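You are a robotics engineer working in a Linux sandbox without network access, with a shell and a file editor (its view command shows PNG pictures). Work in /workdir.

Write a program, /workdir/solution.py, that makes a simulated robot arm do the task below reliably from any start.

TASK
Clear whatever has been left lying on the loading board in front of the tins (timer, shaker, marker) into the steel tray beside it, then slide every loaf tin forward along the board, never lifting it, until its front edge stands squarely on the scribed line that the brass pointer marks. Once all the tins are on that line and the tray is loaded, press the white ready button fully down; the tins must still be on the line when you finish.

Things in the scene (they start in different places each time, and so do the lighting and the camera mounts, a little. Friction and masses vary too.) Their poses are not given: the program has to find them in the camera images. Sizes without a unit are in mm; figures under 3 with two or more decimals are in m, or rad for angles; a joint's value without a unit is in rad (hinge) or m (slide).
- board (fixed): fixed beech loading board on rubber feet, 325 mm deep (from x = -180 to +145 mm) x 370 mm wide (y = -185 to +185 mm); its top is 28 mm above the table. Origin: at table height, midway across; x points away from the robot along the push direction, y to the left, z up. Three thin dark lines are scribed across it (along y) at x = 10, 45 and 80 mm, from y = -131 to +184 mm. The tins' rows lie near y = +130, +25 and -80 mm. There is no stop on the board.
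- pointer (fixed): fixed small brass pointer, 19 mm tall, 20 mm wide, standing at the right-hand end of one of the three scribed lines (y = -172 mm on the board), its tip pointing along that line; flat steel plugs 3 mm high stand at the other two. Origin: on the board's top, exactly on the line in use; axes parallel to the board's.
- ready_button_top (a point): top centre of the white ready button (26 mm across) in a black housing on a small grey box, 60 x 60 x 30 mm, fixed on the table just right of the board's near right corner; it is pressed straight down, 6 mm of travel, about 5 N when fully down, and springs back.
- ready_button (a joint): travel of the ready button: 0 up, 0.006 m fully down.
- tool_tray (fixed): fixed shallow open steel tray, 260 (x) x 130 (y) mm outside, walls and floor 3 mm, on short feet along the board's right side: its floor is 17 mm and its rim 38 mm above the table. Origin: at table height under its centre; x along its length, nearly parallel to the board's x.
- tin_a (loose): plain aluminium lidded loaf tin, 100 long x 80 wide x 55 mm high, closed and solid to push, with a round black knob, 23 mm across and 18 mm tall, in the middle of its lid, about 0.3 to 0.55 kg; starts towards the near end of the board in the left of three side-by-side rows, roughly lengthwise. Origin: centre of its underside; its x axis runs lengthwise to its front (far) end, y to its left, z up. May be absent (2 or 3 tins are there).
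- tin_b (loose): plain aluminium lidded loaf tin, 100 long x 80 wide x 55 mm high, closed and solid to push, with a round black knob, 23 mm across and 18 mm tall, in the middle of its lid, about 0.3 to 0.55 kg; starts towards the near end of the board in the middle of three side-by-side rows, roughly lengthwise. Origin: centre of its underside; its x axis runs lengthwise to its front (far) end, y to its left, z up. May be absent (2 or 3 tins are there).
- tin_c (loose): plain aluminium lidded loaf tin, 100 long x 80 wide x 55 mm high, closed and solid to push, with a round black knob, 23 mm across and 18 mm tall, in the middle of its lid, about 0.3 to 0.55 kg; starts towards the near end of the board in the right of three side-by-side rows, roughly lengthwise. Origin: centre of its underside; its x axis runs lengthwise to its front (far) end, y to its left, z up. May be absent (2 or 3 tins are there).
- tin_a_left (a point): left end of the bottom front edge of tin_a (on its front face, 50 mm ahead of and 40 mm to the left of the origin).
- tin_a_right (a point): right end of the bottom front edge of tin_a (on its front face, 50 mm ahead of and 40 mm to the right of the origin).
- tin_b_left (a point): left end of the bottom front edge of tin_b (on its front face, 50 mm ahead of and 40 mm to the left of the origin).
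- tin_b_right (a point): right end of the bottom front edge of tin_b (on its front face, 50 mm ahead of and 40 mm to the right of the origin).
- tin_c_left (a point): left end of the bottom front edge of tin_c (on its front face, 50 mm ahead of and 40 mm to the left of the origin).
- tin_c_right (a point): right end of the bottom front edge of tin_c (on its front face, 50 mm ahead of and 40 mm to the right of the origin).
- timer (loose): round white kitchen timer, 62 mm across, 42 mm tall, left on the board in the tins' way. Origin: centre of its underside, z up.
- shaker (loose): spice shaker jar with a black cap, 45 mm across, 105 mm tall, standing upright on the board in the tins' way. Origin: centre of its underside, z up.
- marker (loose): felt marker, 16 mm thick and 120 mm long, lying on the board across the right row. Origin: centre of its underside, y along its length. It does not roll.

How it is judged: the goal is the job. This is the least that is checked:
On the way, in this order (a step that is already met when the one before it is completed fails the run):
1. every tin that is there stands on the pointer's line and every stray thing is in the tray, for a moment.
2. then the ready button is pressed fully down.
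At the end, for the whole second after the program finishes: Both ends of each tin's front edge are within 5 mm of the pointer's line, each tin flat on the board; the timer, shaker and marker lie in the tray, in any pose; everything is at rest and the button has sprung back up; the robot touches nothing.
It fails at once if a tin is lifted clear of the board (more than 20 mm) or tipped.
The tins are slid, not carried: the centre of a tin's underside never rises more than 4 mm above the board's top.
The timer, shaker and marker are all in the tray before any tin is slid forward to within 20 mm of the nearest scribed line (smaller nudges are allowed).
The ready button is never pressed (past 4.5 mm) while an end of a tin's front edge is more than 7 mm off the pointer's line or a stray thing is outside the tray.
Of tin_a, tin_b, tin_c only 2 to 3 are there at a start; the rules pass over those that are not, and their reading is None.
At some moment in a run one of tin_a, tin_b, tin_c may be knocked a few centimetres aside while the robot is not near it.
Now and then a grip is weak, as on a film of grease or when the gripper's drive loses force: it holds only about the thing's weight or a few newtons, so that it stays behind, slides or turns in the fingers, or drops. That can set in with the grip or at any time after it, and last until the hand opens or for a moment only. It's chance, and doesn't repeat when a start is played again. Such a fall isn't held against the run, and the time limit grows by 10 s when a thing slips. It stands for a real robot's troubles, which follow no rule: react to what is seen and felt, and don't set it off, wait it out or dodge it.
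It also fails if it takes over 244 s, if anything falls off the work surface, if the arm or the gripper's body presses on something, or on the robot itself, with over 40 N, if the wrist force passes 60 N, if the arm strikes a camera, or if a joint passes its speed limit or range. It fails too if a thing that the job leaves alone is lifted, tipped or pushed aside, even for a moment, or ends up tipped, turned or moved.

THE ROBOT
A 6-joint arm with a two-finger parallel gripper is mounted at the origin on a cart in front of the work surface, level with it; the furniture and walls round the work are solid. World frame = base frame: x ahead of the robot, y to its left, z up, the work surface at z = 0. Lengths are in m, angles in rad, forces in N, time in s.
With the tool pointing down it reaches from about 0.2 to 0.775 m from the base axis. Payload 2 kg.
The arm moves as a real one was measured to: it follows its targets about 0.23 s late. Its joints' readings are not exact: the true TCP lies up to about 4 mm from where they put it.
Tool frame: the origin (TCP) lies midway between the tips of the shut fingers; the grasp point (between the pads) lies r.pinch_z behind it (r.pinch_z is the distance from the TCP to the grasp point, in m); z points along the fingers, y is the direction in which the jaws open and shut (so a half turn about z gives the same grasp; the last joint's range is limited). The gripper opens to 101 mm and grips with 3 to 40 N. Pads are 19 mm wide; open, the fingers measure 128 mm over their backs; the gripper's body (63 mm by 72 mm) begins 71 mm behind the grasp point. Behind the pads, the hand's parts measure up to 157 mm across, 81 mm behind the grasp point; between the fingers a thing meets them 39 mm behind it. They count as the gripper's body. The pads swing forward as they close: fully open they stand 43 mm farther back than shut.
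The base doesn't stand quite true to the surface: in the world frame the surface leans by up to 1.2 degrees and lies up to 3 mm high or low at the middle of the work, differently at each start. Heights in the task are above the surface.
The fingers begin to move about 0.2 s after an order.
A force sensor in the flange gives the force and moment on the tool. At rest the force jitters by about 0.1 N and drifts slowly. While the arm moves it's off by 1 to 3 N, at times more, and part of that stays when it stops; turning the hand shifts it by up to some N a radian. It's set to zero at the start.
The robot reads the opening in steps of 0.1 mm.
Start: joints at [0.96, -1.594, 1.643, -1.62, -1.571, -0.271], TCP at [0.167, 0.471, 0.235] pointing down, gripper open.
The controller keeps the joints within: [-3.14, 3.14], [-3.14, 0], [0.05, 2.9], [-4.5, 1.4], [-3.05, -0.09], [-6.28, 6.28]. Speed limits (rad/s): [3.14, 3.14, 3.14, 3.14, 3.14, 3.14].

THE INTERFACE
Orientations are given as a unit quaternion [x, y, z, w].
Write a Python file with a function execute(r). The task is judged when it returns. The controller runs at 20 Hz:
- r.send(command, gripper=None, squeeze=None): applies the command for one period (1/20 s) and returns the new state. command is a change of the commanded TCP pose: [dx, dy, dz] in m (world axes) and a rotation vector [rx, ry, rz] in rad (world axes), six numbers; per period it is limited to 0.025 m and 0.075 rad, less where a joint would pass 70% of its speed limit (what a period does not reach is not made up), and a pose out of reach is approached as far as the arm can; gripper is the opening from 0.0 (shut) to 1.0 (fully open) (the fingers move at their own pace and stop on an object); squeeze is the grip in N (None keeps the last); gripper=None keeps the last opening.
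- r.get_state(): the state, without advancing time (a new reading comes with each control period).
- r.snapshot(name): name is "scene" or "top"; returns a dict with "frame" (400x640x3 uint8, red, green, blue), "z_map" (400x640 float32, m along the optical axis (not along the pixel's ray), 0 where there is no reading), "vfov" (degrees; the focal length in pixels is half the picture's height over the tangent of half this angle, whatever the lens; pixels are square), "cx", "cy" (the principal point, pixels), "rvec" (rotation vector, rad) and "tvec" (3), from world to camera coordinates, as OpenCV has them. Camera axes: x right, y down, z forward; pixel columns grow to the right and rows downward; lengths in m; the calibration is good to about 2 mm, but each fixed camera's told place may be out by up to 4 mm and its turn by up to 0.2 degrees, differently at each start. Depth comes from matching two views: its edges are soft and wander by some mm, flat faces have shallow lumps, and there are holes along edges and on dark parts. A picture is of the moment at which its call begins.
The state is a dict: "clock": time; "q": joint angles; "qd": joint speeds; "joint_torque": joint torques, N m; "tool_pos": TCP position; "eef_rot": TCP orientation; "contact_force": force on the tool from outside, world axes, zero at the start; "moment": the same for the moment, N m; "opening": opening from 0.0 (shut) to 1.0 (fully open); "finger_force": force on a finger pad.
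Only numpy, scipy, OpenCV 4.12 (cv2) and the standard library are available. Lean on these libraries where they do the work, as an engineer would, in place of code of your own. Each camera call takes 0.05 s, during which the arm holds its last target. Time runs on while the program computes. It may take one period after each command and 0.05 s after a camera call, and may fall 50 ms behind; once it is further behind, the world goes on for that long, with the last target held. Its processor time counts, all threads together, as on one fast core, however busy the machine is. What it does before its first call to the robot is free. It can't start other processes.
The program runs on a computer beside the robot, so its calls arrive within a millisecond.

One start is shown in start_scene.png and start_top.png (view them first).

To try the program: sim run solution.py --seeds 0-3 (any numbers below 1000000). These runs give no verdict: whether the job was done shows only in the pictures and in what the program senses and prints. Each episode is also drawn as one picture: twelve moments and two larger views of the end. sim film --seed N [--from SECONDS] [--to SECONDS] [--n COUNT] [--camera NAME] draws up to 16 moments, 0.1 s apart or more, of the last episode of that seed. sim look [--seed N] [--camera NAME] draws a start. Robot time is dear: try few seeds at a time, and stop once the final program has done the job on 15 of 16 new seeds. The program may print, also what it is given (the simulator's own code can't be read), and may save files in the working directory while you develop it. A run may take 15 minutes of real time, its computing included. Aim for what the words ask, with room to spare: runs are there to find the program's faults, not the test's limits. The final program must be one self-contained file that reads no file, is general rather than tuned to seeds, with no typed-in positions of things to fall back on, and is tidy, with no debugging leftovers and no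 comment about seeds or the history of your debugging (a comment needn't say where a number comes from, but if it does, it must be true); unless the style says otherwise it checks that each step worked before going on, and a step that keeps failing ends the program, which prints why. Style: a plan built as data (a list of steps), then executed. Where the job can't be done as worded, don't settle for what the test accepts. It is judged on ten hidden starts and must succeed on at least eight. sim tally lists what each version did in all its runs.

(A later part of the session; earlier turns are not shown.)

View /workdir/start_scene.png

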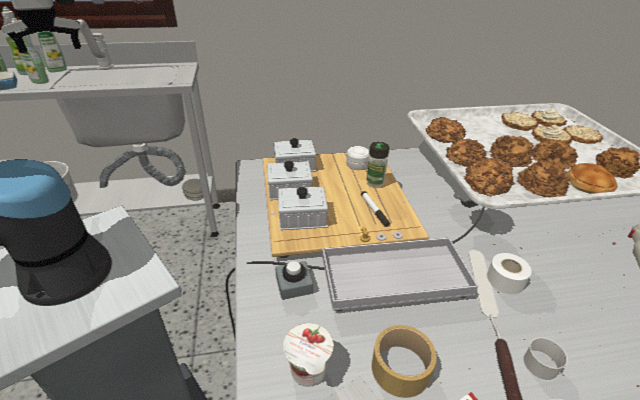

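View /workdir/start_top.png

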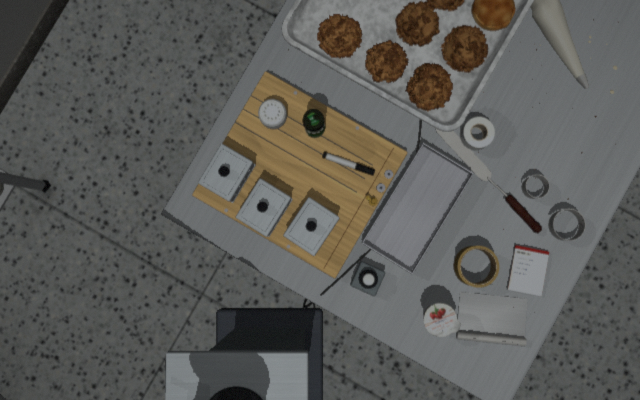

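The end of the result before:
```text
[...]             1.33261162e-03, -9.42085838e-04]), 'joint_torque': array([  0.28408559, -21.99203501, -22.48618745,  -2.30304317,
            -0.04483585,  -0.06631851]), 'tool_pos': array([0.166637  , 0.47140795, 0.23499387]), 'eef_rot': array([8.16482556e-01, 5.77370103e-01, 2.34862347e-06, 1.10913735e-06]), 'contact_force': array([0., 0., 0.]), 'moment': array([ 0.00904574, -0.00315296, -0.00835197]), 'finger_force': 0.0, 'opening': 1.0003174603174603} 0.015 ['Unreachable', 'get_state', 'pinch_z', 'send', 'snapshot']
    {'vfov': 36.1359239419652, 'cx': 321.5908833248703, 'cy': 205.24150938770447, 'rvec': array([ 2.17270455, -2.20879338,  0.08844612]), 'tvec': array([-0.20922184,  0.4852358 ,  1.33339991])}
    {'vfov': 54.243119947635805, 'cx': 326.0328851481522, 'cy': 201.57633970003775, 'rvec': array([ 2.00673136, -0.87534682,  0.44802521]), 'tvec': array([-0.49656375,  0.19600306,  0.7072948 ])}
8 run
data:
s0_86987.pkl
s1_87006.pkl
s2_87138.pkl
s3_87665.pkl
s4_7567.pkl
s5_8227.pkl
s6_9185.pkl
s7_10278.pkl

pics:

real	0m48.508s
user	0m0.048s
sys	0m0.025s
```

```bash
cd /workdir; cat > viz.py <<'E'
import pickle,glob,numpy as np,cv2
from scipy.spatial.transform import Rotation as R
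def load(k): return pickle.load(open(glob.glob('data/s%d_*'%k)[0],'rb'))
def cloud(s):
    z=s['z_map'];h,w=z.shape;f=h/2/np.tan(np.radians(s['vfov'])/2)
    u,v=np.meshgrid(np.arange(w),np.arange(h))
    P=np.stack([(u-s['cx'])/f*z,(v-s['cy'])/f*z,z],-1)
    return (P-s['tvec'])@R.from_rotvec(s['rvec']).as_matrix()
if __name__=='__main__':
    for n in('top','scene'):
        ims=[load(k)[n][0]['frame'][...,::-1] for k in range(8)]
        cv2.imwrite('pics/all_%s.png'%n,np.vstack([np.hstack(ims[i:i+2]) for i in(0,2,4,6)]))
    for k in range(8):
        d=load(k)
        for n in('top','scene'):
            s=d[n][0];print(n,-R.from_rotvec(s['rvec']).as_matrix().T@s['tvec'],np.nanstd((d[n][0]['z_map']-d[n][1]['z_map'])[(d[n][0]['z_map']>0)&(d[n][1]['z_map']>0)]))
    d=load(0);o=[]
    for n in('top','scene'):
        s=d[n][0];P=cloud(s);c=cv2.applyColorMap(np.clip((P[...,2]+.02)/.15*255,0,255).astype('u1'),cv2.COLORMAP_TURBO);c[s['z_map']==0]=0
        o.append(cv2.resize(np.hstack([s['frame'][...,::-1],c]),None,fx=1.5,fy=1.5))
    cv2.imwrite('pics/d.png',np.vstack(o))
E
python3 viz.py
```

View /workdir/pics/all_top.png

View /workdir/pics/all_scene.png

View /workdir/pics/d.png

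```text
top [ 0.42087438 -0.18835799  1.37063424] 0.008817339
scene [ 0.04088798 -0.67663302  0.57028334] 0.007098801
top [ 0.37060703 -0.20497614  1.38683869] 0.008847744
scene [ 0.00987596 -0.68899078  0.55777453] 0.0071745203
top [ 0.37779334 -0.21579125  1.39491709] 0.008829566
scene [ 0.01019372 -0.7047841   0.55903749] 0.007256465
top [ 0.3964121  -0.19372015  1.37512293] 0.008321424
scene [ 0.01639463 -0.70126183  0.55501162] 0.0076793665
top [ 0.37427825 -0.21480322  1.39537141] 0.009026546
scene [ 0.0223529  -0.67819834  0.55095594] 0.007631918
top [ 0.41604432 -0.18653264  1.37082012] 0.008462913
scene [ 0.03470176 -0.67224932  0.59227479] 0.00733512
top [ 0.40234804 -0.21489952  1.3995467 ] 0.009046504
scene [ 0.04184318 -0.67090894  0.59061811] 0.0072549563
top [ 0.38720696 -0.20206049  1.36617173] 0.008763652
scene [-0.00235573 -0.69898084  0.5446824 ] 0.007757365
```

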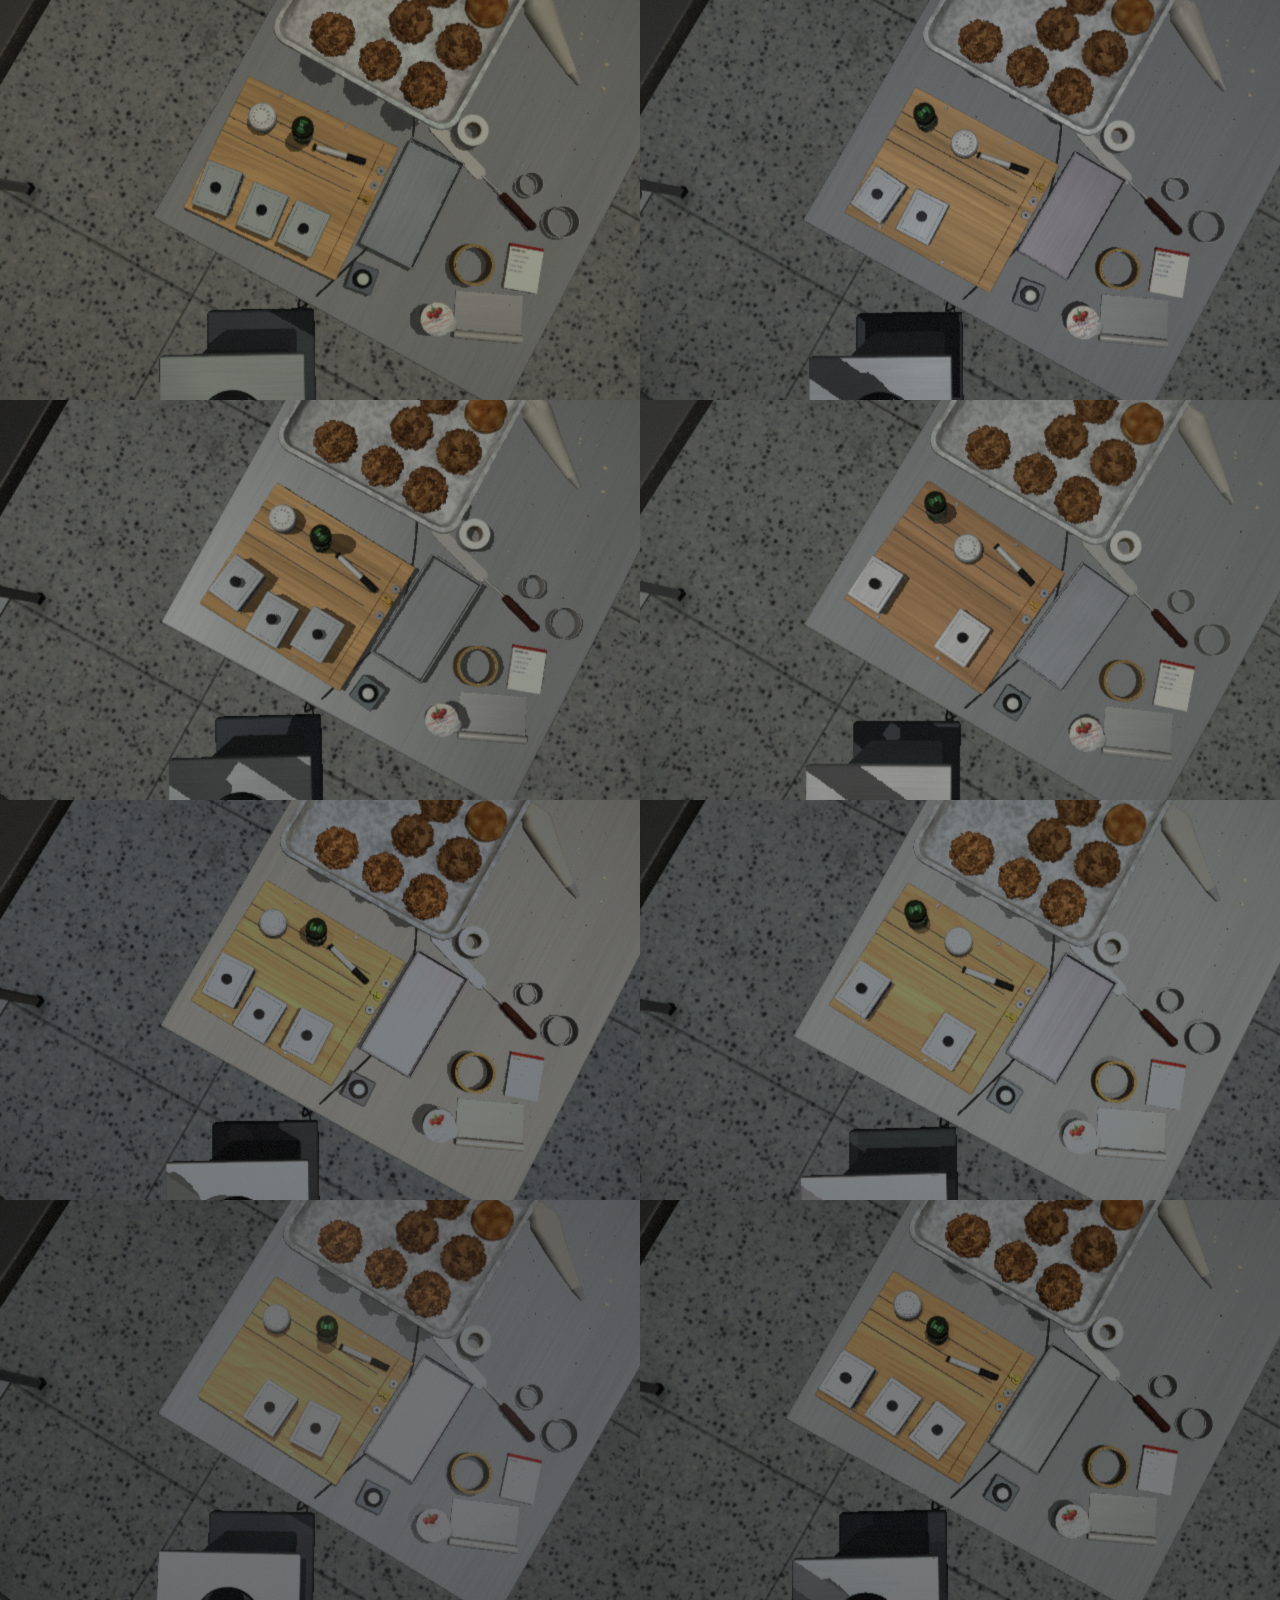

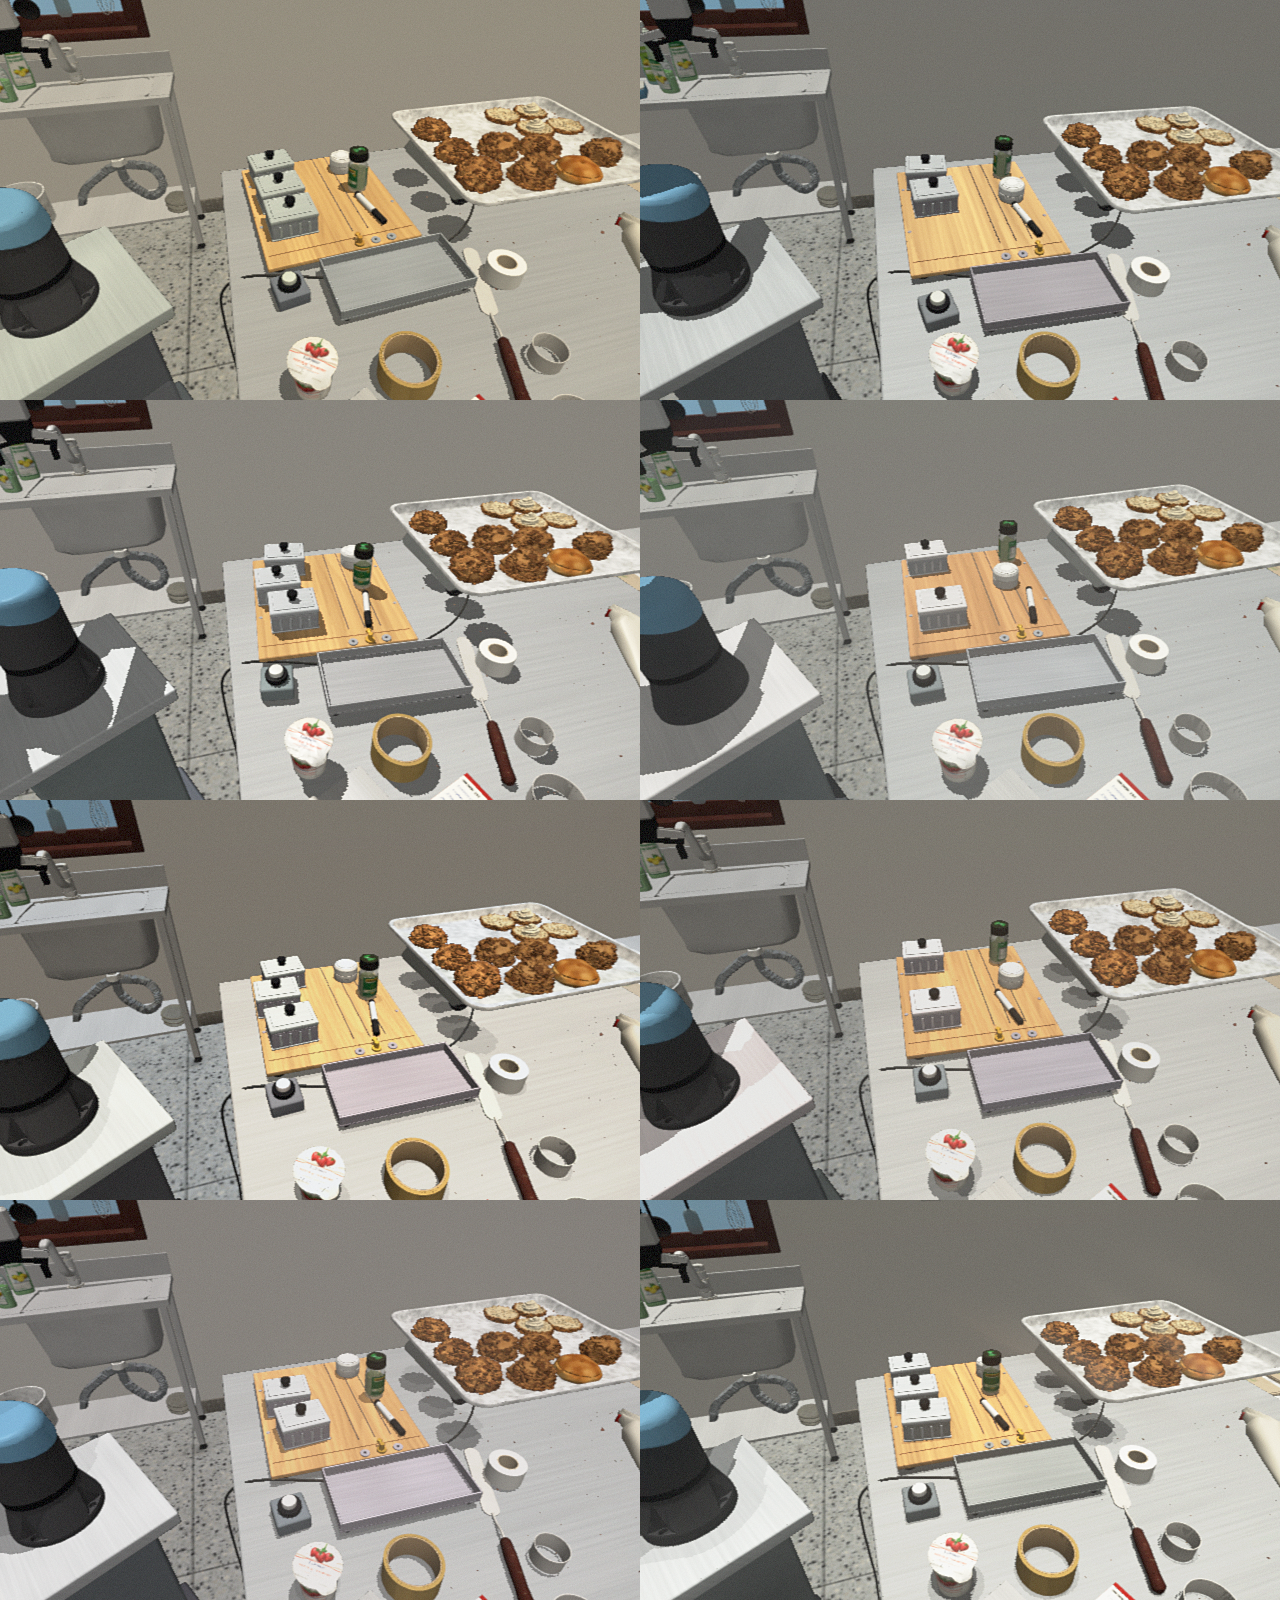

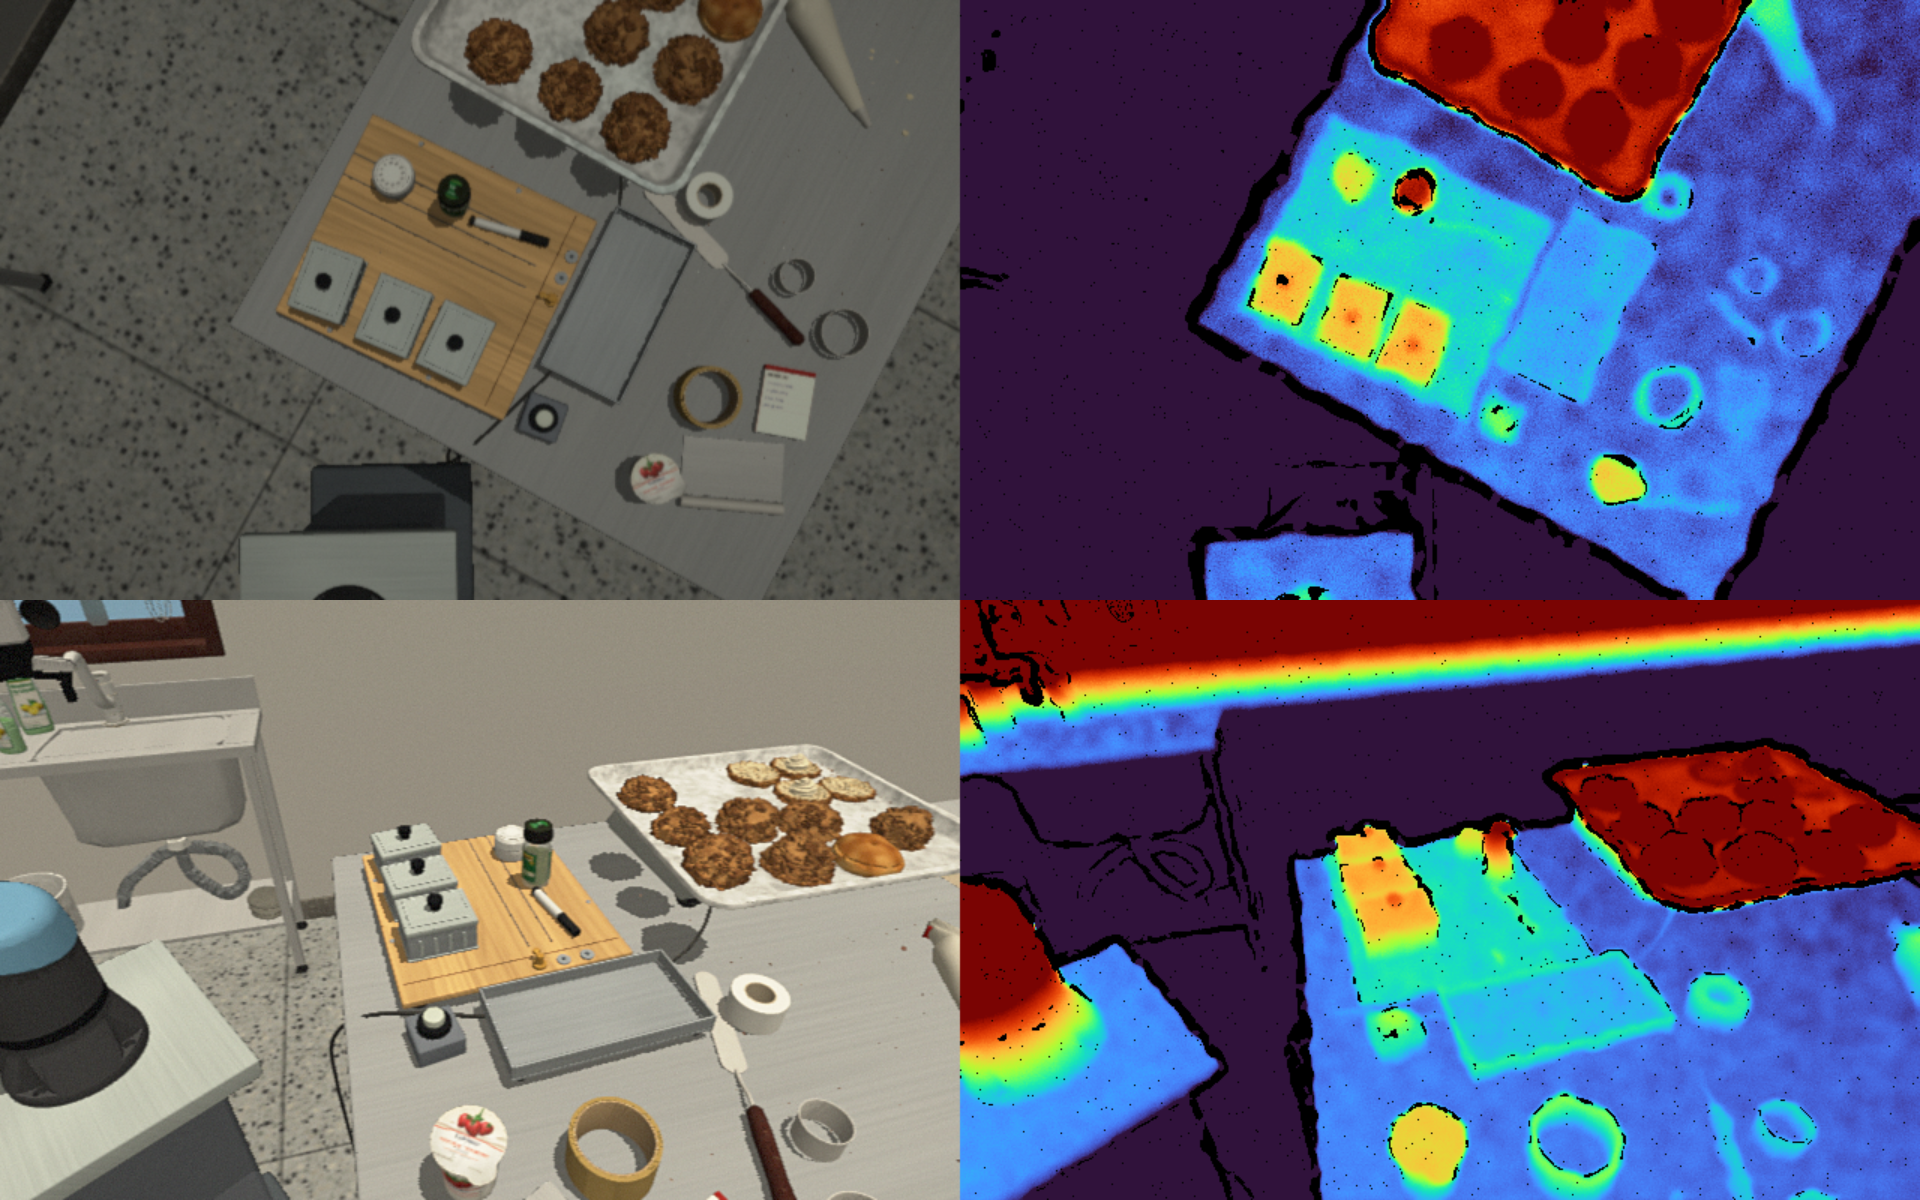

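```bash
cd /workdir; cat > v2.py <<'E'
from viz import *
def avg(ss):
    s=dict(ss[0]);s['frame']=np.mean([a['frame'] for a in ss],0).astype('f4')
    Z=np.array([a['z_map'] for a in ss]);n=(Z>0).sum(0);s['z_map']=Z.sum(0)/np.maximum(n,1);return s
def proj(s,P):
    f=200/np.tan(np.radians(s['vfov'])/2);Q=P@R.from_rotvec(s['rvec']).as_matrix().T+s['tvec']
    return (Q[...,:2]/Q[...,2:]*f+[s['cx'],s['cy']]).astype('f4')
def plane(P,z0,tol=(.02,.01,.006,.004,.004)):
    c=np.array([0,0,z0])
    A=np.c_[P[:,:2],np.ones(len(P))]
    for t in tol:
        m=abs(A@c-P[:,2])<t;c=np.linalg.lstsq(A[m],P[m,2],rcond=None)[0]
    return c,np.std((A@c-P[:,2])[m])
rows=[]
for k in range(8):
    d=load(k);s=avg(d['top']);s2=avg(d['scene']);P=cloud(s);P2=cloud(s2)
    c,e=plane(P[(P[...,0]>.2)&(s['z_map']>0)],0);c2,e2=plane(P2[(P2[...,0]>.2)&(s2['z_map']>0)&(P2[...,0]<.9)],0)
    h=P[...,2]-P[...,:2]@c[:2]-c[2]
    hsv=cv2.cvtColor(s['frame']/255,cv2.COLOR_RGB2HSV)
    m=(hsv[...,1]>.3)&(abs(h-.028)<.02)&(hsv[...,0]>15)&(hsv[...,0]<70)
    n,l,st,_=cv2.connectedComponentsWithStats(m.astype('u1'));m=l==1+np.argmax(st[1:,4])
    cb,eb=plane(P[m],.028)
    (x,y),(a,b),t=cv2.minAreaRect(P[m][:,:2].astype('f4'))
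    h2=P2[...,2]-P2[...,:2]@c2[:2]-c2[2]
    print(k,c.round(4),round(e,4),c2.round(4),round(e2,4),cb.round(4),np.median(h[m]).round(4),np.round([x,y,a,b,t],3), (np.array([x,y,1])@(c-c2)).round(4), np.std(d['top'][0]['frame'].astype(float)-d['top'][1]['frame']))
    t=np.radians(t-90);nz=np.array([-c[0],-c[1],1]);nz/=np.linalg.norm(nz);ex=np.array([np.cos(t),np.sin(t),0]);ex-=nz*(ex@nz);ey=np.cross(nz,ex)
    o=np.array([x,y,c@[x,y,1]])+ex*.0175
    X,Y=np.meshgrid(np.arange(.22,-.23,-.001),np.arange(.22,-.38,-.001),indexing='ij')
    r=[]
    for ss,z in((s,.028),(s,.083),(s2,.028)):
        uv=proj(ss,o+X[...,None]*ex+Y[...,None]*ey+z*nz)
        im=cv2.remap(ss['frame'],uv,None,cv2.INTER_CUBIC);r.append(np.clip(im/np.percentile(im,99)*240,0,255)[...,::-1])
    rows.append(np.hstack(r))
cv2.imwrite('pics/o1.png',np.vstack(rows[:4]));cv2.imwrite('pics/o2.png',np.vstack(rows[4:]))
E
python3 v2.py
```

View /workdir/pics/o1.png

View /workdir/pics/o2.png

```text
0 [-0.0179  0.0033  0.0068] 0.002 [-0.0169  0.0004  0.0083] 0.0015 [-0.0227  0.0088  0.0375] 0.0273 [ 0.539 -0.134  0.375  0.329 63.233] -0.0024 1.706834847575394
1 [ 0.018   0.0027 -0.0068] 0.0021 [ 0.0204  0.0023 -0.0107] 0.0015 [ 0.022  -0.002   0.0176] 0.0274 [ 0.524 -0.17   0.373  0.326 60.342] 0.0025 1.7371381105127077
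2 [ 0.003   0.015  -0.0004] 0.0021 [0.0032 0.0162 0.0016] 0.0016 [0.0029 0.0239 0.0289] 0.0276 [ 0.536 -0.163  0.375  0.329 56.282] -0.002 1.737873899631298
3 [-0.0042  0.0122  0.004 ] 0.0021 [-0.0033  0.0132  0.0119] 0.0015 [-0.002   0.007   0.0293] 0.0275 [ 0.551 -0.164  0.375  0.329 55.613] -0.0083 1.6896914678456587
4 [ 0.0451  0.0188 -0.0204] 0.0023 [-0.0021  0.0155  0.0021] 0.0015 [0.0122 0.0207 0.0106] 0.0134 [ 0.552 -0.143  0.371  0.324 57.755] 0.0031 1.7678351239266996
5 [-0.0122  0.0088  0.0044] 0.0021 [-0.0138 -0.0052  0.0054] 0.0015 [-0.0128  0.0002  0.0233] 0.0202 [ 0.556 -0.154  0.373  0.328 56.161] -0.0022 1.7162506939365423
6 [-0.0148  0.0009  0.0171] 0.002 [-0.0139  0.0022  0.0106] 0.0015 [-0.0145  0.0066  0.0457] 0.0278 [ 0.544 -0.163  0.37   0.326 58.774] 0.0063 1.7795287805940248
7 [ 0.0121  0.0175 -0.0045] 0.002 [ 0.007   0.0162 -0.0043] 0.0016 [0.01   0.0159 0.0239] 0.0275 [ 0.55  -0.139  0.374  0.331 57.588] 0.0025 1.8128700399579878
[ WARN:0@3.311] global loadsave.cpp:1063 imwrite_ Unsupported depth image for selected encoder is fallbacked to CV_8U.
```

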